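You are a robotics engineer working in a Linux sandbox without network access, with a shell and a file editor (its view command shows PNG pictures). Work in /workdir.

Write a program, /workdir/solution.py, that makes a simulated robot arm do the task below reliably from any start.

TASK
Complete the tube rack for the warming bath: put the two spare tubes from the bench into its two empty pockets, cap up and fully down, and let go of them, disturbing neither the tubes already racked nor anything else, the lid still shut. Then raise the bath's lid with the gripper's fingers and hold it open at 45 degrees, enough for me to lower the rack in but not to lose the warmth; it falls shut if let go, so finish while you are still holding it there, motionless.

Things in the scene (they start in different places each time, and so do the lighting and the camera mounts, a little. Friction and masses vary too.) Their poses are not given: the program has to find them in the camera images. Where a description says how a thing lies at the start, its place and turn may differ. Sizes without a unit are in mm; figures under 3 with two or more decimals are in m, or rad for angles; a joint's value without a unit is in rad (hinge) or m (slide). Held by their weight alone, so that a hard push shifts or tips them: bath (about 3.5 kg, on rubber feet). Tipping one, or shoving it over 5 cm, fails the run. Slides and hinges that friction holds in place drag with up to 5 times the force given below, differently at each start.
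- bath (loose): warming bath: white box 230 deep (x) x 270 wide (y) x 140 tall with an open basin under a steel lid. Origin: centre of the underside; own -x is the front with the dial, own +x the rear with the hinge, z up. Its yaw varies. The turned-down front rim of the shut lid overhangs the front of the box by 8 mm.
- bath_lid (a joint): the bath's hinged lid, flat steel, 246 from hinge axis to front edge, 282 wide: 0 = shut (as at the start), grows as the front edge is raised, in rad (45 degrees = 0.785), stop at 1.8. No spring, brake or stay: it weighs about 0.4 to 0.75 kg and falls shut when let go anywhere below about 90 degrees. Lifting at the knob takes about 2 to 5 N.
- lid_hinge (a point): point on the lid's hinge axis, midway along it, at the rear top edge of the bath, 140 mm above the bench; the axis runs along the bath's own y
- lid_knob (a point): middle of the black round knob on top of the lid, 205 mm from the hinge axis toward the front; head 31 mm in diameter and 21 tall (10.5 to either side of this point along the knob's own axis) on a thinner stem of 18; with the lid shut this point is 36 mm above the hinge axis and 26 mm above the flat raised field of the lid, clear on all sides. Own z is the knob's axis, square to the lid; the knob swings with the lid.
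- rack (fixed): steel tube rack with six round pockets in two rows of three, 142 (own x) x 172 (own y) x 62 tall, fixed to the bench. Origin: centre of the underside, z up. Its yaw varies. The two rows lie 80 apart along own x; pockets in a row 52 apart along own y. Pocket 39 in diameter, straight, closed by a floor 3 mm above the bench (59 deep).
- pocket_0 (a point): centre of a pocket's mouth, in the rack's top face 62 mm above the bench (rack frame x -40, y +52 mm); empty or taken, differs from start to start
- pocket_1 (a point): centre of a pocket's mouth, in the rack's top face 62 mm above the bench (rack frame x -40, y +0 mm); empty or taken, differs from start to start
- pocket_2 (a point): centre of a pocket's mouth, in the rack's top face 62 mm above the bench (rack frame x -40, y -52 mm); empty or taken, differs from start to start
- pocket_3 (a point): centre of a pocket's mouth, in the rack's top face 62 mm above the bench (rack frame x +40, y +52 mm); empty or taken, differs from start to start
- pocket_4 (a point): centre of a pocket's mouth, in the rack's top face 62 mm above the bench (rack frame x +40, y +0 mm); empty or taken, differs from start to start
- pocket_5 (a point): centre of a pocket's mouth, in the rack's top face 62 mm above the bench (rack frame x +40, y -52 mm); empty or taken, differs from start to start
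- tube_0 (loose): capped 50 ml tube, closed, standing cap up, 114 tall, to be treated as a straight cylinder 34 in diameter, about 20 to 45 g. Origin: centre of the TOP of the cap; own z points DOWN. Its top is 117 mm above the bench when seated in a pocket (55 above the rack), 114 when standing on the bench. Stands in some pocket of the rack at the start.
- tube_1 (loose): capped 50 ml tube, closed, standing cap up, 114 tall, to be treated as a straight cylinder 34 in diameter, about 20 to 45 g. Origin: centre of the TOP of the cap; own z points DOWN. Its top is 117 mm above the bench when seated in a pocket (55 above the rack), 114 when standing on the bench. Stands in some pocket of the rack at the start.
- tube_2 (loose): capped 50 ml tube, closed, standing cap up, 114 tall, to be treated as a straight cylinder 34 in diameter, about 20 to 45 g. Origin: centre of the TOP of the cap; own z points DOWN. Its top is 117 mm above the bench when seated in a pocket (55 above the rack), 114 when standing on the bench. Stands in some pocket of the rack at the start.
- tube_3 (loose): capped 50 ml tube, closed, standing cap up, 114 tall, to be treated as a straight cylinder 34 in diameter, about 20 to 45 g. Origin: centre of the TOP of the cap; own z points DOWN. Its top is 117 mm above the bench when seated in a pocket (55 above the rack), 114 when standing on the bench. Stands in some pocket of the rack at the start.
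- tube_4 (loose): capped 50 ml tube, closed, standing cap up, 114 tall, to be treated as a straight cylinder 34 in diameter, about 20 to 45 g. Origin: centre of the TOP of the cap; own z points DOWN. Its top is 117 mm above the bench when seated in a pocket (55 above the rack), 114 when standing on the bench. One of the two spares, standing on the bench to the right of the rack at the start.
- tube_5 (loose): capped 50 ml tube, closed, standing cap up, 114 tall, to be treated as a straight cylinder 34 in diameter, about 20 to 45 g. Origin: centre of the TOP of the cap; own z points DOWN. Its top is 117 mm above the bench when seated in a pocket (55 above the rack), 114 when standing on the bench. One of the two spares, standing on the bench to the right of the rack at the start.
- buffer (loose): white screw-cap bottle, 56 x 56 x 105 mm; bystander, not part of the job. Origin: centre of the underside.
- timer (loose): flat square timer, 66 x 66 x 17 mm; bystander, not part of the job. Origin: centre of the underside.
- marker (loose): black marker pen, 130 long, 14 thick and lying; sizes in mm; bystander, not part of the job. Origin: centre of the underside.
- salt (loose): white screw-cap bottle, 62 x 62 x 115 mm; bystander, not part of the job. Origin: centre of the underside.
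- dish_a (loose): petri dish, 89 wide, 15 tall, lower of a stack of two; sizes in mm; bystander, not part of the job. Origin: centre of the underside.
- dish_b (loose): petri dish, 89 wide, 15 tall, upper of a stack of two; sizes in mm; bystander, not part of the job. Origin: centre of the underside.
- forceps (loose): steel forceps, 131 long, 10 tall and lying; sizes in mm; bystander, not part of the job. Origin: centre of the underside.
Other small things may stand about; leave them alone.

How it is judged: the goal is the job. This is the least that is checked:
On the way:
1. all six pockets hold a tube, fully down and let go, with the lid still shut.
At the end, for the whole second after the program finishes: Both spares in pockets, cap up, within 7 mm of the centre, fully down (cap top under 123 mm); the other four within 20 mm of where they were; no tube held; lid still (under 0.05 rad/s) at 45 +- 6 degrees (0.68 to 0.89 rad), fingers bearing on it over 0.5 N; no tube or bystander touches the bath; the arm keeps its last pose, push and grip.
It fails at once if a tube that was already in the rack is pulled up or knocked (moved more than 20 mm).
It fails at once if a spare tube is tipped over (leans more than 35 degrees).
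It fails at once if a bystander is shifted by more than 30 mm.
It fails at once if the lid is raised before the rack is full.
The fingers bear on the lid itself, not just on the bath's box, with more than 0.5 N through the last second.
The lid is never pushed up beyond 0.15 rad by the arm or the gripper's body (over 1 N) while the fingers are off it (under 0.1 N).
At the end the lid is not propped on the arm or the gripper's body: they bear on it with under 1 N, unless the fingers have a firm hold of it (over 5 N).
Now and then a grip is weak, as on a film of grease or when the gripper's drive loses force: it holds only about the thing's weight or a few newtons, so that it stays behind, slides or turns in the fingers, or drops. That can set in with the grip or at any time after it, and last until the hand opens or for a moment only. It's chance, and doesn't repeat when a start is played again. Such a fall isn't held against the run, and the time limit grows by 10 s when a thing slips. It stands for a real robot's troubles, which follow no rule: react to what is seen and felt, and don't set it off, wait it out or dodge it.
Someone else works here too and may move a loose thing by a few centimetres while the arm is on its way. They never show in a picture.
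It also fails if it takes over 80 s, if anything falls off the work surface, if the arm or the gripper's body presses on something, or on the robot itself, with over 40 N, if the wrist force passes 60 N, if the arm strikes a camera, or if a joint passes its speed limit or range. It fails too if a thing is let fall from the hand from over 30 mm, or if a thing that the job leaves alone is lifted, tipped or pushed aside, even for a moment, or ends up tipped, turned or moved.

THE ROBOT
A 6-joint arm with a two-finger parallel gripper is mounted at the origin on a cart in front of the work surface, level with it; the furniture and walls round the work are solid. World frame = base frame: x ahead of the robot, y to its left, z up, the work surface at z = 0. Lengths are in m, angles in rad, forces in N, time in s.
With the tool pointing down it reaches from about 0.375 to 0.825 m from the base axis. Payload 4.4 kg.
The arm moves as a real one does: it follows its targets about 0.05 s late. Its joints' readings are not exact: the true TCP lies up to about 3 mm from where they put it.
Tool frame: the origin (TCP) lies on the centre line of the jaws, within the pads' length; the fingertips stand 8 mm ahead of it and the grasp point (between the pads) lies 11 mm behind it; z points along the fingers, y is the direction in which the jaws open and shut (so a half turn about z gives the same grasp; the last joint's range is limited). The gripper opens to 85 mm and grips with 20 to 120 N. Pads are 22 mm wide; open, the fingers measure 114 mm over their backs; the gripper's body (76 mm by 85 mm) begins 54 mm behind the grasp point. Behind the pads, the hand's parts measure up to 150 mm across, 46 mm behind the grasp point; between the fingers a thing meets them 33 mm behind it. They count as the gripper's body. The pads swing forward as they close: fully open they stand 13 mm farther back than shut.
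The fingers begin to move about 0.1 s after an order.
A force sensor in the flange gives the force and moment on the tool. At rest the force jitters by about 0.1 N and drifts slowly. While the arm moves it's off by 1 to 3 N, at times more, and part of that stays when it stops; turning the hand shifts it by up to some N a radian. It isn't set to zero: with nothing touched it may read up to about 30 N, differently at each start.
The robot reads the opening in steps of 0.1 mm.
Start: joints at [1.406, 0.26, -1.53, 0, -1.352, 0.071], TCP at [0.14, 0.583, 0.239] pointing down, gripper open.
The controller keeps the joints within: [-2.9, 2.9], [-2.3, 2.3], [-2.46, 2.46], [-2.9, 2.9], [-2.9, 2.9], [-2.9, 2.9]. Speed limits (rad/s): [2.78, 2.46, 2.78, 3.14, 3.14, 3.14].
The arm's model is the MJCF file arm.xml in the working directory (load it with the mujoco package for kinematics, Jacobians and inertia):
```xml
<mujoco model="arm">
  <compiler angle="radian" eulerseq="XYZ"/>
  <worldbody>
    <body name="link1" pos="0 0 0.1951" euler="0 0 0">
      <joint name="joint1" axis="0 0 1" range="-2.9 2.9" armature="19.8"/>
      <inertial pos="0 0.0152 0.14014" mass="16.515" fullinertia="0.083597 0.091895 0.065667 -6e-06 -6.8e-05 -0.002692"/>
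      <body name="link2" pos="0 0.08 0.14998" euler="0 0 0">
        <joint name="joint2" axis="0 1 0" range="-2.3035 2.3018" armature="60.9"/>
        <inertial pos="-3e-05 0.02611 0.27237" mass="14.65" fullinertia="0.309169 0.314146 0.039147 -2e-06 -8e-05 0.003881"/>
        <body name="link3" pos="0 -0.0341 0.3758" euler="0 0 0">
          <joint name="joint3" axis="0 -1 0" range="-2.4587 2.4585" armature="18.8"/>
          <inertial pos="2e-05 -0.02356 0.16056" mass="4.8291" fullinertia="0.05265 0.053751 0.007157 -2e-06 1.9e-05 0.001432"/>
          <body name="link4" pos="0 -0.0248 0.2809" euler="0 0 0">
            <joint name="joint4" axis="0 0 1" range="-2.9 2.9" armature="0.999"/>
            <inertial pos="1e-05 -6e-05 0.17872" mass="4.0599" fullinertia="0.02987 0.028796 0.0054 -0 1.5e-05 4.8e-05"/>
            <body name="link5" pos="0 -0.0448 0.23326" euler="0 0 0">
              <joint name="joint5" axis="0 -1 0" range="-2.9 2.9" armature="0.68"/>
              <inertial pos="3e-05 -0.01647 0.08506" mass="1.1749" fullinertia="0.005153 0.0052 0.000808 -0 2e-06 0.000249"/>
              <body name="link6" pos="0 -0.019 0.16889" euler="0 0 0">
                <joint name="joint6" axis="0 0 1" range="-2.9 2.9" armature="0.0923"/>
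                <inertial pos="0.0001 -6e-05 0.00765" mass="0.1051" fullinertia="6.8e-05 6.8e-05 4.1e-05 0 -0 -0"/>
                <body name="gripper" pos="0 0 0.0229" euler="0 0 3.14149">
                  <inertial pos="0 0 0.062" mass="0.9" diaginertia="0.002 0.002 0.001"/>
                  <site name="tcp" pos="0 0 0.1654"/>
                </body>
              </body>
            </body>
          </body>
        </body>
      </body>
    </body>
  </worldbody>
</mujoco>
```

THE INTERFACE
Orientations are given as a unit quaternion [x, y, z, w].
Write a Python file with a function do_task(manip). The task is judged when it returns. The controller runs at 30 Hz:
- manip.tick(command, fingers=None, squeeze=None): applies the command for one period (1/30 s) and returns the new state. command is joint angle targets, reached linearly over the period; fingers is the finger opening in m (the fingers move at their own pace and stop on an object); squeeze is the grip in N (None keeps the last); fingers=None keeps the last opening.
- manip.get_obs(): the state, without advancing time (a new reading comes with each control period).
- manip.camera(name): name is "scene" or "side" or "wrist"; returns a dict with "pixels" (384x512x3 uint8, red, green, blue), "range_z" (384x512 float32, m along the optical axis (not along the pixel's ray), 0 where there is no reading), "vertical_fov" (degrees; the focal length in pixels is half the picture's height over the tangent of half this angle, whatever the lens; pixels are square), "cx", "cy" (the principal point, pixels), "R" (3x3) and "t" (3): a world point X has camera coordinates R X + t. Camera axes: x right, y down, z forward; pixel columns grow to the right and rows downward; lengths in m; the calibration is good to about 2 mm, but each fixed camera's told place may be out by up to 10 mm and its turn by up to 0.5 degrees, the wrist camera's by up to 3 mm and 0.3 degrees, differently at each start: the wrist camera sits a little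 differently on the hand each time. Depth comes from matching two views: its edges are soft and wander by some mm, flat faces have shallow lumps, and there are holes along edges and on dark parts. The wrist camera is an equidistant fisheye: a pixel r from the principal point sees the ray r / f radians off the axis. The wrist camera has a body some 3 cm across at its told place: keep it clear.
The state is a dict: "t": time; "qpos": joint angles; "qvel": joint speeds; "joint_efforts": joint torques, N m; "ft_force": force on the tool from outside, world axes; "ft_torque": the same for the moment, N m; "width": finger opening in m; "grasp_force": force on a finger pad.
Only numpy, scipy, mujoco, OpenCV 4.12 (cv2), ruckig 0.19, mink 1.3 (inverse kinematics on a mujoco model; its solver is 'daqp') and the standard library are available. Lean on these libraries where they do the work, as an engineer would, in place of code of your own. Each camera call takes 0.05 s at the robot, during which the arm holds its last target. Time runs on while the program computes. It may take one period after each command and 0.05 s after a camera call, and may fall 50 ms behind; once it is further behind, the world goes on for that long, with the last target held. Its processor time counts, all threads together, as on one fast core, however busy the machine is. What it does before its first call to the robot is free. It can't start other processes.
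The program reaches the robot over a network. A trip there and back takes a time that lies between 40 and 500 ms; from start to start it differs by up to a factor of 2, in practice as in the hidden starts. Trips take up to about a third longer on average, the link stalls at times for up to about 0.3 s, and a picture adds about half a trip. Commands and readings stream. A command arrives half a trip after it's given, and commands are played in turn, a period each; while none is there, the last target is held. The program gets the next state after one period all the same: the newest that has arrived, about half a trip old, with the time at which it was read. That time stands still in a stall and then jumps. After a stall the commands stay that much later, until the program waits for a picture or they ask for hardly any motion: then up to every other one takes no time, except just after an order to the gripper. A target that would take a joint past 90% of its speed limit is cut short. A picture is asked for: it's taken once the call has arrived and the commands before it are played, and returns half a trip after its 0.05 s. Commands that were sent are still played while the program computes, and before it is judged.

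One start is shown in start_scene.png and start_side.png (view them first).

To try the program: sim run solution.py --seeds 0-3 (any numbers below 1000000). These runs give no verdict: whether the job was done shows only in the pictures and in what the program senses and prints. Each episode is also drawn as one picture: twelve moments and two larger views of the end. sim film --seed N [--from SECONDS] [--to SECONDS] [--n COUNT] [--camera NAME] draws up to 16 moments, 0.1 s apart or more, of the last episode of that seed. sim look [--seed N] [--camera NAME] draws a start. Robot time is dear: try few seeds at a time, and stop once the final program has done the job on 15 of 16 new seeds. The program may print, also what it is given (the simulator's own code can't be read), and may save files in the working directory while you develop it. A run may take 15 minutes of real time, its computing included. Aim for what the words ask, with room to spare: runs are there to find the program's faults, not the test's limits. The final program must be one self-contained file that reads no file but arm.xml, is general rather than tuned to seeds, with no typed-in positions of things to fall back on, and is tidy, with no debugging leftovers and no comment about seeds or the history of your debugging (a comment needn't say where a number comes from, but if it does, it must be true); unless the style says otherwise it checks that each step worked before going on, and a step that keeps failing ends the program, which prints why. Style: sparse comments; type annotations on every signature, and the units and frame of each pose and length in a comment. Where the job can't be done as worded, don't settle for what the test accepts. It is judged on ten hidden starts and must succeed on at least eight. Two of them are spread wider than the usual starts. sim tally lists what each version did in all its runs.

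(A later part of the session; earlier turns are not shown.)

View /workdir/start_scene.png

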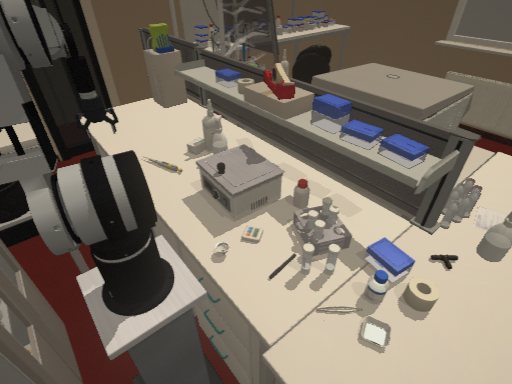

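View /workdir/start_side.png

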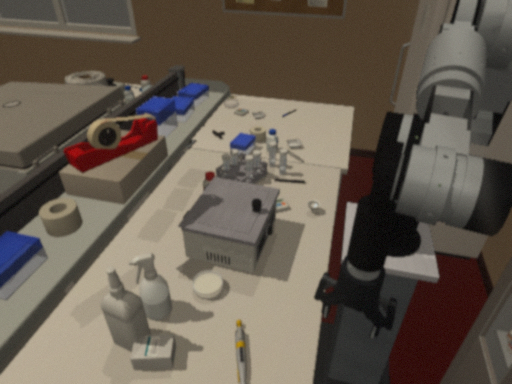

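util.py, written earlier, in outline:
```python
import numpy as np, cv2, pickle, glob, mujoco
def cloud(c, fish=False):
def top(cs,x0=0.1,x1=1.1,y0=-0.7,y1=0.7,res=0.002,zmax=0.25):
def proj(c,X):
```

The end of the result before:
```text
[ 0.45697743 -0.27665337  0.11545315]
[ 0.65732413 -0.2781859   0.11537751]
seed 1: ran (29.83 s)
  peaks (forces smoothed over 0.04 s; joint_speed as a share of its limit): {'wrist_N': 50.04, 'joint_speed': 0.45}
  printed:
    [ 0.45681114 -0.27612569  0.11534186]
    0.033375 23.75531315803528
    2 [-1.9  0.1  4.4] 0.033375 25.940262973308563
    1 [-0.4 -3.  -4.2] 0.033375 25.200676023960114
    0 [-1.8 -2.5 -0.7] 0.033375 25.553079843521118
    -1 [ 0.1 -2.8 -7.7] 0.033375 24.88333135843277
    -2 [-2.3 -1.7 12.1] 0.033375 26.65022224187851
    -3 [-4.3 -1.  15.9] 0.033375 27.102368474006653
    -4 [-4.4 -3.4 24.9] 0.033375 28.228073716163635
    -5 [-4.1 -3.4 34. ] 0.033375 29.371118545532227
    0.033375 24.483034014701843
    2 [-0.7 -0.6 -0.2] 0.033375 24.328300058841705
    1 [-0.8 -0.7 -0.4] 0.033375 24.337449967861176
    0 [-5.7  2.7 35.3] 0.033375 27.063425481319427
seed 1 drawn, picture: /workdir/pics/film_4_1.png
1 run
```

```bash
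cd /workdir; python -c "
from util import *
out,log=pickle.load(open('data/p2.pkl','rb'))
m=mujoco.MjModel.from_xml_path('arm.xml');D=mujoco.MjData(m)
def fk(q):
  D.qpos[:]=q;mujoco.mj_kinematics(m,D);return D.site_xpos[0].copy()
for i,(q,o) in enumerate(log):
  if 90<i<470 and i%3==0: print(i,round(o['t'],2),(fk(q)*1000).round(1),((fk(o['qpos'])-fk(q))*1000).round(1),((o['qpos']-q)*1000).round(1),o['ft_force'].round(1),round(o['width'],4),round(o['grasp_force'],1))
ims=[]
for d in out[1:]:
  c=d['wrist'];z=c['range_z'];h=cv2.applyColorMap(np.clip((z-0.05)/0.25*255,0,255).astype(np.uint8),cv2.COLORMAP_TURBO);h[z==0]=0
  ims.append(np.vstack([c['pixels'][100:,100:400,::-1],h[100:,100:400]]))
cv2.imwrite('m.png',np.vstack([np.hstack(ims[:5]),np.hstack(ims[5:])]))
"
```

View /workdir/m.png

```text
93 3.1 [ 480. -250.  300.] [-1.6 -0.5 -2.5] [-2.8  3.8 -0.4  1.2 -2.4 -0.9] [-7.4 -7.3 -5.3] 0.0854 0.0
96 3.2 [ 480. -250.  300.] [-0.8  0.1 -0.9] [-0.9  1.  -0.4  0.8 -1.5 -0.6] [-6.5 -7.1 -5.6] 0.0854 0.0
99 3.3 [ 480. -250.  300.] [-0.4  0.3 -0.2] [-0.1 -0.2 -0.4  0.5 -1.  -0.4] [-7.3 -7.6 -5.3] 0.0854 0.0
102 3.4 [ 480. -250.  300.] [-0.3  0.3 -0.2] [ 0.1 -0.3 -0.4  0.3 -0.6 -0.3] [-7.1 -7.3 -5.1] 0.0854 0.0
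105 3.5 [ 480. -250.  300.] [-0.2  0.2 -0.1] [ 0.1 -0.2 -0.4  0.2 -0.4 -0.2] [-7.  -7.1 -5.5] 0.0854 0.0
108 3.6 [ 480. -250.  300.] [-0.2  0.2 -0.1] [ 0.1 -0.3 -0.4  0.1 -0.3 -0.1] [-7.  -7.2 -5.7] 0.0854 0.0
111 3.7 [ 480. -250.  300.] [-0.2  0.1 -0.1] [ 0.1 -0.2 -0.4  0.1 -0.2 -0.1] [-7.  -7.3 -5.5] 0.0854 0.0
114 3.8 [ 480. -250.  300.] [-0.2  0.1 -0.1] [ 0.1 -0.2 -0.4  0.  -0.1 -0. ] [-6.9 -7.1 -5.5] 0.0854 0.0
117 3.9 [ 480. -250.  300.] [-0.2  0.1 -0.1] [ 0.1 -0.2 -0.4  0.  -0.1 -0. ] [-7.2 -7.1 -5.4] 0.0854 0.0
120 4.0 [ 480. -250.  300.] [-0.1  0.1 -0.1] [ 0.1 -0.2 -0.4  0.  -0.  -0. ] [-7.  -7.  -5.5] 0.0854 0.0
123 4.1 [ 480. -250.  300.] [-0.1  0.1 -0.1] [ 0.1 -0.2 -0.4  0.  -0.  -0. ] [-7.2 -7.1 -5.7] 0.0854 0.0
126 4.2 [ 480. -250.  300.] [-0.1  0.1 -0.1] [ 0.1 -0.2 -0.4  0.  -0.  -0. ] [-7.1 -7.2 -5.5] 0.0854 0.0
129 4.45 [ 480.  -250.   299.9] [-0.1  0.1 -0. ] [ 0.1 -0.3 -0.4 -0.  -0.   0. ] [-7.2 -7.2 -5.5] 0.0854 0.0
132 4.55 [ 479.9 -250.8  296.5] [-0.   0.9  3.4] [ 1.9 -6.2  0.3 -0.6 -2.6  2. ] [-7.  -7.  -5.5] 0.0854 0.0
135 4.65 [ 479.4 -254.2  281.7] [ 1.2  4.  18.3] [  9.6 -31.1   3.4  -3.1 -11.6  10.3] [-7.  -7.6 -4.7] 0.0854 0.0
138 4.75 [ 477.1 -260.2  253. ] [ 5.8  7.9 42.3] [ 22.6 -69.6   9.4  -7.9 -22.9  19. ] [-6.5 -6.3 -2.8] 0.0854 0.0
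141 4.85 [ 472.2 -266.8  217. ] [10.9  7.4 57.4] [ 29.1 -92.2  13.9 -13.8 -29.3  24.2] [-5.7 -6.9 -2.6] 0.0854 0.0
144 4.95 [ 465.5 -272.   182.9] [13.2  5.  53.6] [ 27.7 -86.   13.1 -14.7 -28.4  23.6] [-7.9 -9.1 -4.8] 0.0854 0.0
147 5.05 [ 459.7 -275.   159.4] [10.2  2.5 34.2] [ 20.2 -54.4   9.  -12.6 -20.2  17.6] [-8.3 -8.5 -5.8] 0.0854 0.0
150 5.15 [ 457.1 -276.   150.1] [3.2 0.9 9.5] [ 10.3 -13.    4.2  -9.9  -8.5   9. ] [-6.4 -8.8 -5.6] 0.0854 0.0
153 5.25 [ 456.8 -276.1  149. ] [-1.7  0.9 -5.7] [ 3.8 12.4  1.2 -6.1 -1.3  2.8] [-6.9 -7.2 -7.4] 0.0854 0.0
156 5.35 [ 456.8 -276.1  149. ] [-1.2  0.8 -5.1] [ 2.5 10.6  0.8 -3.7  0.   1.1] [-6.6 -8.5 -4.9] 0.0854 0.0
159 5.45 [ 456.8 -276.1  149. ] [1.  0.1 1. ] [ 2.5 -1.   0.8 -2.4  0.1  0.7] [-6.3 -8.  -4.8] 0.0854 0.0
162 5.55 [ 456.8 -276.1  149. ] [ 2.5 -0.4  5.4] [ 2.4 -9.3  0.8 -1.6  0.1  0.5] [-5.9 -7.7 -4.2] 0.0854 0.0
165 5.65 [ 456.8 -276.1  149. ] [ 2.6 -0.8  6.3] [  1.4 -10.9   0.8  -1.    0.1   0.3] [-6.8 -7.5 -5.3] 0.0854 0.0
168 5.75 [ 456.8 -276.1  149. ] [ 2.3 -1.1  6.2] [  0.5 -10.9   0.8  -0.6   0.    0.2] [-6.6 -7.3 -4.9] 0.0854 0.0
171 5.85 [ 456.8 -276.1  149. ] [ 2.3 -1.2  6.2] [  0.1 -10.9   0.8  -0.4   0.1   0.1] [-6.7 -7.6 -4.7] 0.0854 0.0
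174 5.95 [ 456.8 -276.1  149. ] [ 2.3 -1.2  6.2] [ -0.  -10.9   0.8  -0.2   0.1   0.1] [-6.8 -7.6 -4.9] 0.0854 0.0
177 6.05 [ 456.8 -276.1  149. ] [ 2.3 -1.2  6.2] [ -0.  -10.9   0.8  -0.2   0.1   0.1] [-6.7 -7.5 -4.7] 0.0854 0.0
180 6.15 [ 456.8 -276.1  149. ] [ 2.3 -1.2  6.2] [ -0.  -10.9   0.8  -0.1   0.1   0. ] [-6.8 -7.7 -4.7] 0.0854 0.0
183 6.25 [ 456.8 -276.1  149. ] [ 2.2 -1.2  6.2] [ -0.  -10.9   0.7  -0.1   0.1   0. ] [-6.7 -7.5 -4.3] 0.0854 0.0
186 6.5 [ 456.8 -276.1  148.6] [ 1.4 -0.7  5.7] [ -0.  -11.4  -0.7  -0.1  -0.7   0. ] [-6.9 -7.7 -4.7] 0.0854 0.0
189 6.6 [ 457.1 -276.3  143.5] [ 1.1 -0.6 10.9] [ -0.  -17.9   2.9  -0.1 -10.8   0. ] [-6.7 -7.5 -4.7] 0.0854 0.0
192 6.7 [ 457.5 -276.5  130.8] [ 2.8 -1.4 22.2] [ -0.  -32.3  10.5  -0.1 -26.6   0. ] [-7.6 -8.8 -3.1] 0.0854 0.0
195 6.8 [ 457.6 -276.5  113.4] [ 4.2 -2.2 29.5] [ -0.  -41.6  15.7  -0.1 -37.8   0. ] [-6.9 -7.  -4.9] 0.0854 0.0
198 6.9 [ 457.2 -276.3   98.3] [ 3.4 -1.7 24.1] [ -0.  -34.1  13.2  -0.1 -34.   -0. ] [-6.1 -8.  -5.1] 0.0854 0.0
201 7.0 [ 456.9 -276.2   90.4] [ 0.2 -0.1 10.3] [ -0.  -15.1   5.1  -0.1 -18.7   0. ] [-6.7 -8.1 -5.4] 0.0854 0.0
204 7.1 [ 456.8 -276.1   89. ] [-2.9  1.4 -2.2] [-0.   2.7 -1.8 -0.1 -4.1 -0. ] [-7.2 -7.2 -5.3] 0.0854 0.0
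207 7.2 [ 456.8 -276.1   89. ] [-3.2  1.6 -5. ] [-0.   7.2 -2.8 -0.1  0.1 -0. ] [-6.5 -7.9 -4.3] 0.0854 0.0
210 7.3 [ 456.8 -276.1   89. ] [-2.7  1.3 -4. ] [-0.   5.2 -2.8 -0.1  0.2 -0. ] [-6.8 -8.3 -5. ] 0.0854 0.0
213 7.4 [ 456.8 -276.1   89. ] [-1.9  0.9 -2.2] [-0.   1.8 -2.8 -0.1  0.2 -0. ] [-6.5 -8.1 -4.4] 0.0854 0.0
216 7.5 [ 456.8 -276.1   89. ] [-1.4  0.7 -0.9] [-0.  -0.6 -2.8 -0.1  0.2  0. ] [-6.8 -7.6 -4.2] 0.0854 0.0
219 7.6 [ 456.8 -276.1   89. ] [-1.2  0.6 -0.6] [-0.  -1.2 -2.8 -0.1  0.2  0. ] [-6.7 -7.5 -4.5] 0.0854 0.0
222 7.7 [ 456.8 -276.1   89. ] [-1.2  0.6 -0.6] [-0.  -1.2 -2.8 -0.1  0.2  0. ] [-6.7 -7.8 -4.6] 0.0854 0.0
225 7.8 [ 456.8 -276.1   89. ] [-1.2  0.6 -0.6] [-0.  -1.2 -2.8 -0.1  0.2 -0. ] [-6.9 -7.7 -4.4] 0.0854 0.0
228 7.9 [ 456.8 -276.1   89. ] [-1.2  0.6 -0.6] [-0.  -1.2 -2.8 -0.1  0.2  0. ] [-6.8 -7.6 -4.6] 0.0854 0.0
231 8.0 [ 456.8 -276.1   89. ] [-1.   0.4 -0.4] [-0.  -1.2 -2.3 -0.1  0.2 -0. ] [-6.8 -7.4 -4.3] 0.0854 0.0
234 8.1 [ 456.8 -276.1   89. ] [-0.1 -0.   0.3] [-0.  -1.2 -0.7 -0.1  0.2  0. ] [-6.8 -7.6 -4.1] 0.0854 0.0
237 8.35 [ 456.8 -276.1   89. ] [ 0.4 -0.2  0.7] [-0.  -1.2  0.1 -0.1  0.2  0. ] [-6.5 -7.5 -4.5] 0.0854 0.0
240 8.45 [ 456.8 -276.1   89. ] [ 0.4 -0.2  0.7] [-0.  -1.2  0.1 -0.1  0.2  0. ] [-6.4 -7.4 -4.6] 0.0854 0.0
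243 8.55 [ 456.8 -276.1   89. ] [ 0.4 -0.2  0.7] [-0.  -1.2  0.1 -0.1  0.2  0. ] [-6.4 -7.4 -4.3] 0.0776 0.0
246 8.65 [ 456.8 -276.1   89. ] [ 0.4 -0.2  0.7] [-0.  -1.2  0.1 -0.1  0.2 -0. ] [-6.5 -7.5 -4.6] 0.0639 0.0
249 8.75 [ 456.8 -276.1   89. ] [ 0.4 -0.2  0.7] [-0.  -1.2  0.1 -0.1  0.2  0. ] [-6.4 -7.5 -4.4] 0.0491 0.0
252 8.85 [ 456.8 -276.1   89. ] [ 0.4 -0.2  0.7] [-0.  -1.2  0.1 -0.1  0.2  0. ] [-6.4 -7.3 -2.8] 0.0335 8.9
255 8.95 [ 456.8 -276.1   89. ] [ 0.4 -0.2  0.7] [-0.  -1.2  0.2 -0.1  0.2  0. ] [-6.4 -7.1  0. ] 0.0334 23.8
258 9.05 [ 456.8 -276.1   89. ] [ 0.4 -0.2  0.7] [-0.  -1.2  0.2 -0.1  0.2  0. ] [-6.4 -7.1  0.1] 0.0334 23.8
261 9.15 [ 456.8 -276.1   89. ] [ 0.4 -0.2  0.7] [-0.  -1.2  0.2 -0.1  0.2 -0. ] [-6.2 -7.   0.1] 0.0334 23.8
264 9.25 [ 456.8 -276.1   89. ] [ 0.4 -0.2  0.7] [-0.  -1.2  0.2 -0.1  0.2  0. ] [-6.2 -6.9  0. ] 0.0334 23.8
267 9.49 [ 456.8 -276.1   89. ] [ 0.4 -0.2  0.7] [-0.  -1.2  0.2 -0.1  0.2 -0. ] [-6.5 -6.9  0. ] 0.0334 23.8
270 9.59 [ 456.9 -276.2   90.2] [ 0.3 -0.2 -0.5] [-0.   0.2 -0.9 -0.1  2.7  0. ] [-6.4 -7.1  0.1] 0.0334 23.8
273 9.69 [ 457.6 -276.5   97.6] [-0.3  0.1 -7.8] [-0.   8.6 -7.3 -0.1 17.7 -0. ] [-6.5 -7.2 -4.7] 0.0334 23.5
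276 9.79 [ 458.8 -277.1  112.6] [ -1.2   0.6 -19.2] [ -0.   22.1 -16.5  -0.1  39.4  -0. ] [-6.7 -8.6 -4.9] 0.0334 23.4
279 9.89 [ 459.7 -277.6  135. ] [ -2.8   1.4 -29.3] [ -0.   34.2 -24.1  -0.1  52.7  -0. ] [-6.4 -8.1 -6. ] 0.0334 23.5
282 9.99 [ 459.8 -277.6  161.3] [ -1.2   0.6 -33.9] [ -0.   39.3 -27.5  -0.1  62.2   0. ] [-6.3 -7.4 -6.8] 0.0334 23.5
285 10.09 [ 458.8 -277.1  184.3] [  1.2  -0.6 -28.6] [ -0.   32.6 -23.4  -0.1  55.6   0. ] [-5.  -7.7 -5.3] 0.0334 23.5
288 10.19 [ 457.7 -276.6  199.8] [  3.7  -1.9 -16. ] [ -0.   17.5 -13.8  -0.1  39.5   0. ] [-6.2 -6.5 -2.6] 0.0334 23.5
291 10.29 [ 456.9 -276.2  207.6] [ 4.8 -2.4 -3.3] [-0.   2.3 -4.4 -0.1 22.3  0. ] [-4.6 -8.7 -3.4] 0.0334 23.5
294 10.39 [ 456.8 -276.1  209. ] [ 3.5 -1.8  4.5] [-0.  -7.   1.6 -0.1  6.2  0. ] [-6.3 -7.8 -4. ] 0.0334 23.5
297 10.49 [ 456.8 -276.1  209. ] [ 2.3 -1.2  4.8] [-0.  -7.   2.1 -0.1  1.5  0. ] [-6.1 -7.6 -4.9] 0.0334 23.5
300 10.59 [ 456.8 -276.1  209. ] [ 1.8 -0.9  3.3] [-0.  -4.2  2.1 -0.1  1.   0. ] [-5.9 -7.6 -5.1] 0.0334 23.5
303 10.69 [ 456.8 -276.1  209. ] [ 1.2 -0.7  1.5] [-0.  -0.8  2.1 -0.1  0.6 -0. ] [-6.3 -8.1 -5. ] 0.0334 23.5
306 10.79 [ 456.8 -276.1  209. ] [ 0.9 -0.5  0.5] [-0.   1.1  2.1 -0.1  0.4  0. ] [-6.2 -7.7 -4.7] 0.0334 23.5
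309 10.89 [ 456.8 -276.1  209. ] [ 0.9 -0.5  0.3] [-0.   1.3  2.1 -0.1  0.3  0. ] [-6.1 -7.6 -4.8] 0.0334 23.5
312 10.99 [ 456.8 -276.1  209. ] [ 0.8 -0.5  0.3] [-0.   1.3  2.1 -0.1  0.2  0. ] [-5.8 -7.9 -4.9] 0.0334 23.5
315 11.09 [ 456.8 -276.1  209. ] [ 0.8 -0.4  0.3] [-0.   1.3  2.1 -0.1  0.1  0. ] [-6.  -7.9 -4.8] 0.0334 23.5
318 11.34 [ 456.8 -276.1  208.6] [ 0.7 -0.4  0.7] [-0.   0.9  2.4 -0.1 -0.7  0. ] [-6.1 -7.9 -4.9] 0.0334 23.5
321 11.44 [ 457.3 -276.4  203.4] [ 0.2 -0.2  5.9] [ -0.   -4.8   6.8  -0.1 -10.8   0. ] [-5.7 -8.2 -4.5] 0.0334 23.5
324 11.54 [ 458.4 -276.9  190.6] [-2.   1.  16.4] [ -0.  -17.3  14.7  -0.1 -34.7   0. ] [-7.7 -7.7 -3.7] 0.0334 23.5
327 11.64 [ 459.4 -277.4  170.2] [-0.6  0.3 26.9] [ -0.  -30.4  22.1  -0.1 -48.6   0. ] [-6.6 -8.7 -3.5] 0.0334 23.5
330 11.74 [ 459.7 -277.6  144.4] [ 0.3 -0.2 33.2] [ -0.  -38.1  27.   -0.1 -60.7  -0. ] [-5.8 -8.6 -3.4] 0.0334 23.5
333 11.84 [ 459.  -277.2  120.5] [ 0.9 -0.5 30.4] [ -0.  -34.9  25.3  -0.1 -58.7   0. ] [-6.5 -8.4 -2.8] 0.0334 23.5
336 11.94 [ 457.9 -276.7  103.7] [-0.6  0.6 18.9] [ -0.  -21.4  16.7   0.8 -44.    0. ] [-5.4 -8.6 -4.7] 0.0334 23.5
339 12.04 [ 457.  -276.2   94.4] [-3.5  2.2  6. ] [ -0.   -5.7   6.8   1.2 -27.1   0. ] [-5.5 -7.5 -5.8] 0.0334 23.5
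342 12.14 [ 456.8 -276.1   92. ] [-4.4  2.5 -2.9] [ -0.1   5.3  -0.1   0.9 -10.1   0. ] [-9.9 -9.2 48.1] 0.0334 28.7
345 12.24 [ 456.8 -276.1   92. ] [-3.5  2.  -3.8] [-0.2  6.5 -0.7  1.  -5.4  0. ] [-15.7  -8.8  43.3] 0.0334 28.9
348 12.34 [ 456.8 -276.1   92. ] [-3.1  1.8 -3.6] [-0.2  6.  -0.9  1.2 -4.1 -0. ] [-7.6 -4.6  9.3] 0.0334 25.4
351 12.44 [ 456.8 -276.1   92. ] [-2.9  1.7 -3.6] [-0.2  6.  -0.9  1.2 -3.4 -0. ] [-8.7 -4.3 11.5] 0.0334 25.5
354 12.54 [ 456.8 -276.1   92. ] [-2.9  1.7 -3.6] [-0.2  6.  -0.9  1.2 -3.4 -0. ] [-9.  -4.3 11.2] 0.0334 25.5
357 12.64 [ 456.8 -276.1   92. ] [-2.9  1.7 -3.6] [-0.2  6.  -0.9  1.2 -3.5 -0. ] [-9.  -4.3 11.4] 0.0334 25.5
360 12.74 [ 456.8 -276.1   92. ] [-2.9  1.7 -3.6] [-0.2  6.  -0.9  1.2 -3.4 -0. ] [-8.9 -4.4 11.5] 0.0334 25.5
363 12.84 [ 456.8 -276.1   92. ] [-2.9  1.7 -3.6] [-0.2  6.  -0.9  1.2 -3.5 -0. ] [-8.8 -4.1 11.2] 0.0334 25.5
366 12.94 [ 456.8 -276.1   91. ] [-2.9  1.7 -2.6] [-0.2  4.5 -0.3  1.2 -5.4 -0. ] [-8.9 -4.3 11.4] 0.0334 25.5
369 13.04 [ 456.8 -276.1   91. ] [-2.5  1.5 -2.6] [-0.2  4.5 -0.3  1.2 -4.2 -0. ] [-10.7  -3.9  15.5] 0.0334 25.9
372 13.14 [ 456.8 -276.1   91. ] [-2.5  1.5 -2.6] [-0.2  4.5 -0.3  1.2 -4.2 -0. ] [-10.7  -4.   15.6] 0.0334 25.9
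375 13.24 [ 456.8 -276.1   90. ] [-2.5  1.5 -1.6] [-0.2  3.1  0.3  1.2 -6.2 -0. ] [-10.7  -4.2  15.6] 0.0334 25.9
378 13.34 [ 456.8 -276.1   90. ] [-1.5  1.  -1.6] [-0.2  3.2  0.2  1.2 -2.9 -0. ] [-8.9 -7.   7.6] 0.0334 25.2
381 13.44 [ 456.8 -276.1   90. ] [-1.5  1.  -1.6] [-0.2  3.1  0.2  1.2 -2.9  0. ] [-9.2 -7.2  7.1] 0.0334 25.2
384 13.54 [ 456.8 -276.1   89. ] [-1.5  1.  -0.6] [-0.2  1.7  0.8  1.2 -4.9 -0. ] [-9.1 -7.   7.1] 0.0334 25.2
387 13.64 [ 456.8 -276.1   89. ] [-1.1  0.8 -0.6] [-0.2  1.7  0.8  1.2 -3.8  0. ] [-10.7  -6.5  10.3] 0.0334 25.6
390 13.74 [ 456.8 -276.1   89. ] [-1.1  0.8 -0.6] [-0.2  1.7  0.8  1.2 -3.8  0. ] [-10.6  -6.6  10.6] 0.0334 25.6
393 13.84 [ 456.8 -276.1   88. ] [-1.1  0.8  0.4] [-0.2  0.3  1.3  1.2 -5.8 -0. ] [-10.8  -6.6  10.2] 0.0334 25.6
396 13.94 [ 456.8 -276.1   88. ] [-0.2  0.4  0.4] [-0.2  0.3  1.3  1.2 -2.9 -0. ] [-8.4 -7.1  2.7] 0.0334 24.9
399 14.04 [ 456.8 -276.1   88. ] [-0.2  0.4  0.3] [-0.2  0.3  1.3  1.2 -2.9  0. ] [-8.7 -7.   3.5] 0.0334 24.9
402 14.14 [ 456.8 -276.1   87. ] [-0.2  0.4  1.3] [-0.2 -1.1  1.9  1.2 -4.9  0. ] [-9.  -7.   3.4] 0.0334 24.9
405 14.24 [ 456.8 -276.1   87. ] [-0.1  0.3  1.2] [-0.2 -1.2  1.4  1.1 -3.8  0. ] [-11.1  -5.8  23.5] 0.0334 26.6
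408 14.34 [ 456.8 -276.1   87. ] [-0.1  0.3  1.2] [-0.2 -1.2  1.4  1.1 -3.8  0. ] [-11.   -5.8  23.4] 0.0334 26.7
411 14.44 [ 456.8 -276.1   86. ] [-0.1  0.3  2.2] [-0.2 -2.6  2.   1.1 -5.8 -0. ] [-11.1  -6.   23. ] 0.0334 26.6
414 14.54 [ 456.8 -276.1   86. ] [0.3 0.1 2.2] [-0.2 -2.7  2.   1.1 -4.5 -0. ] [-12.9  -5.1  27.3] 0.0334 27.1
417 14.64 [ 456.8 -276.1   86. ] [0.3 0.1 2.2] [-0.2 -2.7  2.   1.1 -4.5  0. ] [-13.1  -5.1  27.1] 0.0334 27.1
420 14.74 [ 456.8 -276.1   85. ] [0.3 0.1 3.2] [-0.2 -4.1  2.5  1.1 -6.5  0. ] [-13.1  -5.4  27.4] 0.0334 27.1
423 14.84 [ 456.8 -276.1   85. ] [ 0.8 -0.2  2.9] [-0.2 -3.4  2.6  1.  -4.5  0. ] [-14.3  -6.5  41.8] 0.0334 28.5
426 14.94 [ 456.8 -276.1   85. ] [ 0.8 -0.2  2.7] [-0.2 -3.1  2.6  1.  -4.5  0. ] [-13.2  -7.5  36.1] 0.0334 28.2
429 15.04 [ 456.8 -276.1   84. ] [ 0.8 -0.2  3.7] [-0.2 -4.5  3.1  1.  -6.5  0. ] [-12.9  -7.6  35.7] 0.0334 28.2
432 15.14 [ 456.8 -276.1   84. ] [ 1.3 -0.5  3.4] [-0.2 -3.9  3.2  1.  -4.5  0. ] [-15.   -7.1  51.4] 0.0334 29.8
435 15.24 [ 456.8 -276.1   84. ] [ 1.2 -0.4  3.2] [-0.2 -3.5  3.2  1.  -4.4  0. ] [-12.9  -7.5  45.2] 0.0334 29.4
438 15.49 [ 456.8 -276.1   84. ] [ 1.2 -0.4  3.2] [-0.2 -3.5  3.2  1.  -4.4  0. ] [-12.9  -7.7  45. ] 0.0334 29.4
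441 15.59 [ 456.8 -276.1   84. ] [ 1.2 -0.4  3.2] [-0.2 -3.5  3.2  1.  -4.4  0. ] [-13.   -7.7  45. ] 0.0334 29.4
444 15.69 [ 456.8 -276.1   84. ] [0.6 0.  1.7] [-0.2 -2.4  1.2  1.2 -2.3 -0. ] [-6.4 -7.6 -4.7] 0.0466 0.0
447 15.79 [ 456.8 -276.1   84. ] [-0.7  0.6  0.2] [-0.2 -0.9 -0.4  1.2 -2.3  0. ] [-6.5 -7.4 -4.9] 0.0614 0.0
450 15.89 [ 456.8 -276.1   84. ] [-0.6  0.6 -0.4] [-0.2  0.1 -0.5  1.2 -1.  -0. ] [-6.6 -7.7 -5. ] 0.0754 0.0
453 15.99 [ 456.8 -276.1   84. ] [-0.5  0.5 -0.5] [-0.2  0.4 -0.5  1.2 -0.5 -0. ] [-6.7 -7.7 -4.7] 0.0849 0.0
456 16.09 [ 456.8 -276.1   84. ] [-0.5  0.5 -0.5] [-0.2  0.4 -0.5  1.2 -0.5 -0. ] [-6.9 -7.6 -4.8] 0.085 0.0
459 16.19 [ 456.9 -276.2   85.2] [-0.5  0.6 -1.7] [-0.2  2.  -1.4  1.2  2.   0. ] [-6.7 -7.7 -4.6] 0.085 0.0
462 16.29 [ 457.2 -276.3   92.8] [-0.9  0.7 -9.3] [-0.2 11.8 -6.7  1.2 17.   0. ] [-6.8 -7.5 -4.6] 0.085 0.0
465 16.39 [ 457.6 -276.5  107.7] [ -3.    1.8 -23.5] [ -0.2  29.8 -17.    1.2  40.4   0. ] [-5.5 -7.6 -5.4] 0.085 0.0
468 16.49 [ 457.6 -276.5  126.1] [ -8.1   4.4 -33.5] [ -0.2  41.  -25.8   1.2  44.9  -0. ] [-7.5 -7.5 -6.3] 0.085 0.0
```

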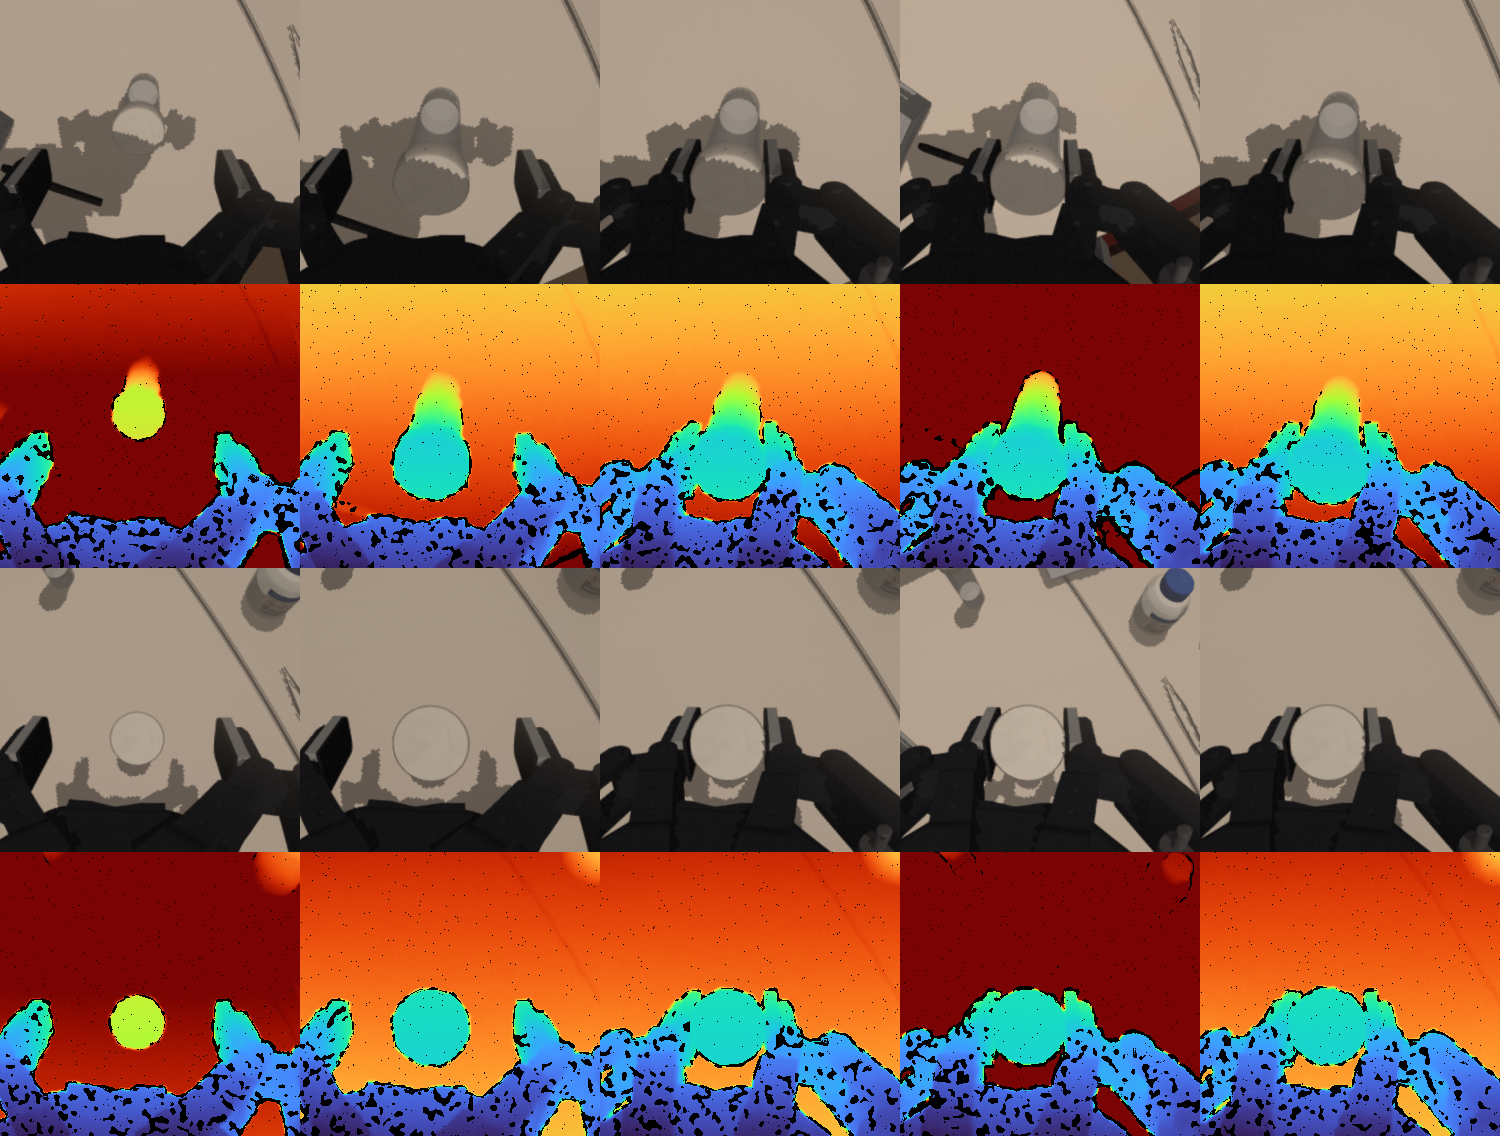

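```bash
cd /workdir; python -c "
from util import *
np.set_printoptions(linewidth=200,suppress=True)
out,log=pickle.load(open('data/p2.pkl','rb'))
m=mujoco.MjModel.from_xml_path('arm.xml');D=mujoco.MjData(m)
for i,(q,o) in enumerate(log):
  D.qpos[:]=o['qpos'];D.qvel[:]=o['qvel'];mujoco.mj_forward(m,D)
  if 128<i<250 and (i<170 or i%2==0): print(i,round(o['t'],3),(q*1000).round(1)[:3],(o['qpos']*1000).round(1)[:3],o['qvel'].round(3)[:3],(o['joint_efforts']-D.qfrc_bias).round(1))
M=np.zeros((6,6));mujoco.mj_fullM(m,M,D.qM) if hasattr(D,'qM') else 0;print(M.round(2))
"
```

```text
129 4.45 [ -385.4   -86.1 -1792.2] [ -385.3   -86.4 -1792.6] [ 0.  0. -0.] [ 20.3 -27.3  -9.5  -6.3   6.5   0.7]
130 4.483 [ -385.6   -85.4 -1792.3] [ -385.3   -86.4 -1792.6] [-0. -0. -0.] [ 20.3 -27.3  -9.2  -6.3   6.5   0.7]
131 4.517 [ -386.2   -83.7 -1792.5] [ -385.3   -86.4 -1792.6] [0.    0.    0.001] [ 20.1 -26.5  -9.1  -6.3   6.5   0.7]
132 4.55 [ -387.2   -80.2 -1792.9] [ -385.3   -86.4 -1792.6] [ 0.    -0.     0.001] [ 18.7 -20.3  -9.3  -6.3   6.6   0.7]
133 4.583 [ -389.    -74.6 -1793.6] [ -385.3   -86.4 -1792.6] [ 0.  0. -0.] [ 14.4  -2.1 -10.1  -6.1   6.7   0.6]
134 4.617 [ -391.5   -66.3 -1794.6] [ -385.3   -86.4 -1792.6] [0. 0. 0.] [  6.   34.2 -12.   -5.7   6.9   0.3]
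135 4.65 [ -395.    -55.2 -1796. ] [ -385.3   -86.3 -1792.6] [-0.001  0.014 -0.   ] [ -8.1  85.2 -15.6  -5.    7.1  -0.2]
136 4.683 [ -399.2   -41.3 -1797.7] [ -385.3   -85.2 -1792.6] [-0.001  0.057  0.001] [-28.1 140.1 -21.2  -3.9   7.3  -1. ]
137 4.717 [ -404.3   -25.  -1799.7] [ -385.7   -82.2 -1792.5] [-0.027  0.127  0.001] [-42.4 193.1 -29.   -2.2   7.4  -0.8]
138 4.75 [ -409.9    -6.8 -1801.9] [ -387.3   -76.4 -1792.5] [-0.067  0.221 -0.002] [-47.3 228.6 -37.7  -0.2   7.5  -0.7]
139 4.783 [ -415.9    12.6 -1804.3] [ -390.1   -67.3 -1792.9] [-0.105  0.324 -0.019] [-46.4 243.1 -42.    1.9   7.4  -0.8]
140 4.817 [ -422.2    32.9 -1806.8] [ -394.2   -54.8 -1793.8] [-0.139  0.428 -0.038] [-43.4 242.4 -43.4   4.4   7.4  -0.8]
141 4.85 [ -428.5    53.3 -1809.3] [ -399.3   -38.9 -1795.4] [-0.167  0.524 -0.058] [-39.1 226.2 -42.4   7.2   7.3  -0.8]
142 4.883 [ -434.7    73.4 -1811.8] [ -405.3   -20.  -1797.6] [-0.187  0.606 -0.073] [-34.2 197.2 -39.9   8.    7.2  -0.8]
143 4.917 [ -440.6    92.6 -1814.1] [ -411.7     1.3 -1800.2] [-0.198  0.668 -0.084] [-29.4 158.5 -36.4   7.    7.1  -0.7]
144 4.95 [ -446.1   110.3 -1816.3] [ -418.4    24.3 -1803.2] [-0.203  0.708 -0.09 ] [-25.  113.9 -32.6   6.5   6.9  -0.7]
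145 4.983 [ -450.9   126.1 -1818.2] [ -425.2    48.2 -1806.2] [-0.201  0.721 -0.091] [-20.7  66.4 -29.    6.4   6.8  -0.7]
146 5.017 [ -455.    139.2 -1819.8] [ -431.8    72.1 -1809.2] [-0.193  0.71  -0.088] [-16.7  18.6 -25.7   6.4   6.7  -0.7]
147 5.05 [ -458.2   149.6 -1821.1] [ -438.     95.2 -1812.1] [-0.179  0.674 -0.083] [-12.8 -27.8 -22.8   6.4   6.5  -0.7]
148 5.083 [ -460.6   157.2 -1822.1] [ -443.7   116.8 -1814.7] [-0.161  0.614 -0.074] [ -9.  -71.8 -20.3   6.3   6.3  -0.7]
149 5.117 [ -462.1   162.3 -1822.7] [ -448.6   136.  -1817. ] [-0.136  0.535 -0.063] [  -5.8 -110.3  -18.2    6.2    6.2   -0.7]
150 5.15 [ -463.    165.2 -1823. ] [ -452.7   152.2 -1818.9] [-0.109  0.439 -0.05 ] [  -3.6 -139.8  -16.6    6.1    6.1   -0.7]
151 5.183 [ -463.5   166.6 -1823.2] [ -455.9   165.1 -1820.3] [-0.082  0.331 -0.038] [  -4.5 -164.8  -16.3    6.7    6.1   -0.7]
152 5.217 [ -463.6   167.1 -1823.3] [ -458.2   174.2 -1821.4] [-0.058  0.216 -0.026] [  -5.6 -176.   -16.3    6.4    6.1   -0.7]
153 5.25 [ -463.6   167.1 -1823.3] [ -459.8   179.5 -1822.1] [-0.036  0.102 -0.016] [  -7.5 -169.2  -16.7    6.1    6.2   -0.7]
154 5.283 [ -463.6   167.1 -1823.3] [ -460.7   181.1 -1822.5] [-0.018 -0.001 -0.006] [ -10.2 -144.9  -17.8    6.     6.3   -0.7]
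155 5.317 [ -463.6   167.1 -1823.3] [ -461.1   180.2 -1822.5] [-0.006 -0.052 -0.   ] [ -13.9 -127.9  -19.4    6.2    6.4   -0.7]
156 5.35 [ -463.6   167.1 -1823.3] [ -461.1   177.7 -1822.5] [ 0.001 -0.093  0.001] [ -17.2 -101.5  -19.7    6.3    6.4   -0.7]
157 5.383 [ -463.6   167.1 -1823.3] [ -461.1   174.2 -1822.5] [ 0.    -0.117  0.   ] [-18.5 -70.1 -20.1   6.3   6.5  -0.7]
158 5.417 [ -463.6   167.1 -1823.3] [ -461.1   170.2 -1822.5] [ 0.    -0.123 -0.001] [-20.3 -39.6 -20.5   6.3   6.5  -0.7]
159 5.45 [ -463.6   167.1 -1823.3] [ -461.1   166.2 -1822.5] [-0.    -0.115 -0.001] [-22.2 -13.9 -21.    6.3   6.4  -0.7]
160 5.483 [ -463.6   167.1 -1823.3] [ -461.1   162.6 -1822.5] [-0.    -0.096 -0.   ] [-24.1   2.8 -21.6   6.4   6.4  -0.7]
161 5.517 [ -463.6   167.1 -1823.3] [ -461.1   159.8 -1822.5] [ 0.    -0.072 -0.   ] [-26.   10.2 -22.1   6.4   6.4  -0.7]
162 5.55 [ -463.6   167.1 -1823.3] [ -461.2   157.8 -1822.5] [-0.005 -0.046 -0.   ] [-24.7  10.2 -22.6   6.3   6.4  -0.7]
163 5.583 [ -463.6   167.1 -1823.3] [ -461.5   156.7 -1822.5] [-0.01  -0.024  0.001] [-22.8   5.  -23.2   6.3   6.4  -0.7]
164 5.617 [ -463.6   167.1 -1823.3] [ -461.8   156.2 -1822.5] [-0.011 -0.005 -0.   ] [-21.4  -3.2 -23.7   6.3   6.4  -0.7]
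165 5.65 [ -463.6   167.1 -1823.3] [ -462.2   156.2 -1822.5] [-0.012  0.    -0.001] [-20.4  -6.8 -24.2   6.3   6.4  -0.7]
166 5.683 [ -463.6   167.1 -1823.3] [ -462.6   156.2 -1822.5] [-0.011  0.001 -0.001] [-19.8  -6.8 -24.7   6.3   6.4  -0.7]
167 5.717 [ -463.6   167.1 -1823.3] [ -462.9   156.2 -1822.5] [-0.008 -0.     0.   ] [-19.5  -6.8 -25.2   6.3   6.4  -0.7]
168 5.75 [ -463.6   167.1 -1823.3] [ -463.2   156.2 -1822.5] [-0.006 -0.    -0.   ] [-19.5  -6.8 -25.7   6.3   6.4  -0.7]
169 5.783 [ -463.6   167.1 -1823.3] [ -463.3   156.2 -1822.5] [-0.005 -0.     0.001] [-19.6  -6.8 -26.3   6.3   6.3  -0.7]
170 5.817 [ -463.6   167.1 -1823.3] [ -463.5   156.2 -1822.5] [-0.003 -0.     0.   ] [-19.8  -6.8 -26.8   6.3   6.3  -0.7]
172 5.883 [ -463.6   167.1 -1823.3] [ -463.6   156.2 -1822.5] [-0.001 -0.     0.   ] [-20.1  -6.8 -27.8   6.3   6.3  -0.7]
174 5.95 [ -463.6   167.1 -1823.3] [ -463.6   156.2 -1822.5] [-0.  0. -0.] [-20.4  -6.8 -28.8   6.3   6.3  -0.7]
176 6.017 [ -463.6   167.1 -1823.3] [ -463.6   156.2 -1822.5] [ 0.  0. -0.] [-20.5  -6.8 -29.9   6.3   6.3  -0.7]
178 6.083 [ -463.6   167.1 -1823.3] [ -463.6   156.2 -1822.5] [-0.     0.    -0.001] [-20.5  -6.8 -30.9   6.3   6.3  -0.7]
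180 6.15 [ -463.6   167.1 -1823.3] [ -463.6   156.2 -1822.5] [ 0.     0.001 -0.001] [-20.5  -6.8 -31.9   6.3   6.2  -0.7]
182 6.217 [ -463.6   167.1 -1823.3] [ -463.6   156.2 -1822.5] [ 0.    -0.    -0.001] [-20.5  -6.8 -32.9   6.3   6.2  -0.7]
184 6.433 [ -463.6   167.1 -1823.3] [ -463.6   156.2 -1824.2] [-0.    -0.001 -0.002] [-20.5  -6.8 -24.8   6.4   6.1  -0.7]
186 6.5 [ -463.6   167.6 -1823.5] [ -463.6   156.2 -1824.2] [0.    0.001 0.   ] [-20.5  -6.8 -25.3   6.4   6.1  -0.7]
188 6.567 [ -463.6   170.9 -1825.3] [ -463.6   156.2 -1824.2] [ 0.  0. -0.] [-20.5  -2.5 -26.4   6.5   6.6  -0.7]
190 6.633 [ -463.6   178.4 -1829.5] [ -463.6   156.2 -1824.3] [ 0.     0.002 -0.003] [-20.4  53.4 -33.4   6.5   7.7  -0.7]
192 6.7 [ -463.6   190.1 -1836. ] [ -463.6   157.8 -1825.5] [-0.001  0.055 -0.036] [-20.4 112.4 -41.    6.5   7.6  -0.7]
194 6.767 [ -463.6   204.8 -1844.1] [ -463.6   164.6 -1829.4] [-0.     0.154 -0.082] [-20.4 143.6 -45.3   6.5   7.8  -0.7]
196 6.833 [ -463.6   219.5 -1852.3] [ -463.6   178.5 -1836.5] [-0.     0.256 -0.127] [-20.4 121.9 -42.1   6.6   7.5  -0.7]
198 6.9 [ -463.6   231.6 -1858.9] [ -463.6   197.5 -1845.7] [-0.     0.304 -0.146] [-20.4  62.6 -32.4   6.6   7.   -0.7]
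200 6.967 [ -463.6   239.4 -1863.3] [ -463.6   217.5 -1855.3] [-0.     0.286 -0.135] [-20.4   4.9 -21.8   6.6   6.3  -0.7]
202 7.033 [ -463.6   243.  -1865.2] [ -463.6   234.6 -1863. ] [-0.     0.221 -0.093] [-20.4 -36.4 -12.9   6.6   6.   -0.7]
204 7.1 [ -463.6   243.5 -1865.6] [ -463.6   246.2 -1867.4] [-0.     0.123 -0.04 ] [-20.3 -61.9  -9.7   6.6   5.9  -0.7]
206 7.167 [ -463.6   243.5 -1865.6] [ -463.6   250.8 -1868.4] [0.    0.015 0.001] [-20.3 -56.8 -11.    6.6   6.1  -0.7]
208 7.233 [ -463.6   243.5 -1865.6] [ -463.6   250.4 -1868.4] [ 0.    -0.017  0.001] [-20.3 -54.2  -6.2   6.7   6.4  -0.7]
210 7.3 [ -463.6   243.5 -1865.6] [ -463.6   248.8 -1868.4] [-0.001 -0.031 -0.   ] [-20.2 -45.6  -2.3   6.7   6.3  -0.7]
212 7.367 [ -463.6   243.5 -1865.6] [ -463.6   246.5 -1868.4] [-0.001 -0.035 -0.   ] [-20.2 -34.2   1.4   6.7   6.3  -0.7]
214 7.433 [ -463.6   243.5 -1865.6] [ -463.6   244.4 -1868.4] [ 0.    -0.027  0.001] [-20.2 -25.7   5.1   6.8   6.2  -0.7]
216 7.5 [ -463.6   243.5 -1865.6] [ -463.6   243.  -1868.4] [-0.    -0.015 -0.   ] [-20.1 -22.8   8.7   6.8   6.1  -0.7]
218 7.567 [ -463.6   243.5 -1865.6] [ -463.6   242.4 -1868.4] [ 0.    -0.003  0.   ] [-20.1 -25.7  12.4   6.8   6.1  -0.7]
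220 7.633 [ -463.6   243.5 -1865.6] [ -463.6   242.4 -1868.4] [-0. -0. -0.] [-20.1 -27.5  16.    6.8   6.   -0.7]
222 7.7 [ -463.6   243.5 -1865.6] [ -463.6   242.4 -1868.4] [ 0.    -0.001 -0.   ] [-20.1 -27.5  19.7   6.9   5.9  -0.7]
224 7.767 [ -463.6   243.5 -1865.6] [ -463.6   242.4 -1868.4] [-0.     0.     0.001] [-20.  -27.5  23.4   6.9   5.9  -0.7]
226 7.833 [ -463.6   243.5 -1865.6] [ -463.6   242.3 -1868.4] [-0.  0. -0.] [-20.  -27.5  27.    6.9   5.8  -0.7]
228 7.9 [ -463.6   243.5 -1865.6] [ -463.6   242.4 -1868.4] [-0.  0. -0.] [-20.  -27.5  30.7   7.    5.7  -0.7]
230 7.967 [ -463.6   243.5 -1865.6] [ -463.6   242.4 -1868.3] [ 0.    -0.001  0.008] [-20.  -27.5  31.7   7.    5.7  -0.7]
232 8.033 [ -463.6   243.5 -1865.6] [ -463.6   242.4 -1867.3] [-0.     0.     0.017] [-19.9 -27.5  27.7   7.    5.6  -0.7]
234 8.1 [ -463.6   243.5 -1865.6] [ -463.6   242.4 -1866.2] [-0.     0.001  0.014] [-19.9 -27.5  24.7   7.    5.5  -0.7]
236 8.317 [ -463.6   243.5 -1865.6] [ -463.6   242.4 -1865.4] [-0. -0. -0.] [-19.8 -27.5  25.    7.1   5.3  -0.7]
238 8.383 [ -463.6   243.5 -1865.6] [ -463.6   242.4 -1865.4] [ 0. -0.  0.] [-19.8 -27.5  25.    7.2   5.2  -0.7]
240 8.45 [ -463.6   243.5 -1865.6] [ -463.6   242.4 -1865.4] [-0. -0.  0.] [-19.8 -27.5  25.    7.2   5.2  -0.7]
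242 8.517 [ -463.6   243.5 -1865.6] [ -463.6   242.4 -1865.4] [-0.  0. -0.] [-19.7 -27.5  25.    7.2   5.1  -0.7]
244 8.583 [ -463.6   243.5 -1865.6] [ -463.6   242.4 -1865.4] [-0.    -0.    -0.001] [-19.7 -27.5  25.    7.3   5.   -0.7]
246 8.65 [ -463.6   243.5 -1865.6] [ -463.6   242.3 -1865.4] [ 0. -0. -0.] [-19.7 -27.5  25.    7.3   5.   -0.7]
248 8.717 [ -463.6   243.5 -1865.6] [ -463.6   242.4 -1865.4] [ 0.001  0.    -0.001] [-19.7 -27.5  25.    7.3   4.9  -0.7]
Traceback (most recent call last):
  File "<string>", line 9, in <module>
    M=np.zeros((6,6));mujoco.mj_fullM(m,M,D.qM) if hasattr(D,'qM') else 0;print(M.round(2))
                      ~~~~~~~~~~~~~~~^^^^^^^^^^
TypeError: mj_fullM(): incompatible function arguments. The following argument types are supported:
    1. (m: mujoco._structs.MjModel, d: mujoco._structs.MjData, dst: typing.Annotated[numpy.typing.NDArray[numpy.float64], "[m, n]", "flags.writeable", "flags.c_contiguous"]) -> None

Invoked with: <mujoco._structs.MjModel object at 0x7ff5fb19e230>, array([[0., 0., 0., 0., 0., 0.],
       [0., 0., 0., 0., 0., 0.],
       [0., 0., 0., 0., 0., 0.],
       [0., 0., 0., 0., 0., 0.],
       [0., 0., 0., 0., 0., 0.],
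       [0., 0., 0., 0., 0., 0.]]), array([21.0466576 , 63.68225999, -0.45291266, 20.82362315, -0.92084708,  0.01449552,  1.03399001, -0.0997458 ,  0.06030012,  0.06894055,  0.75701266, -0.01908526,  0.22895041, -0.10373709,
        0.02805192,  0.093341  , -0.00000082,  0.00089914,  0.00004298, -0.00004492, -0.00089424])
```

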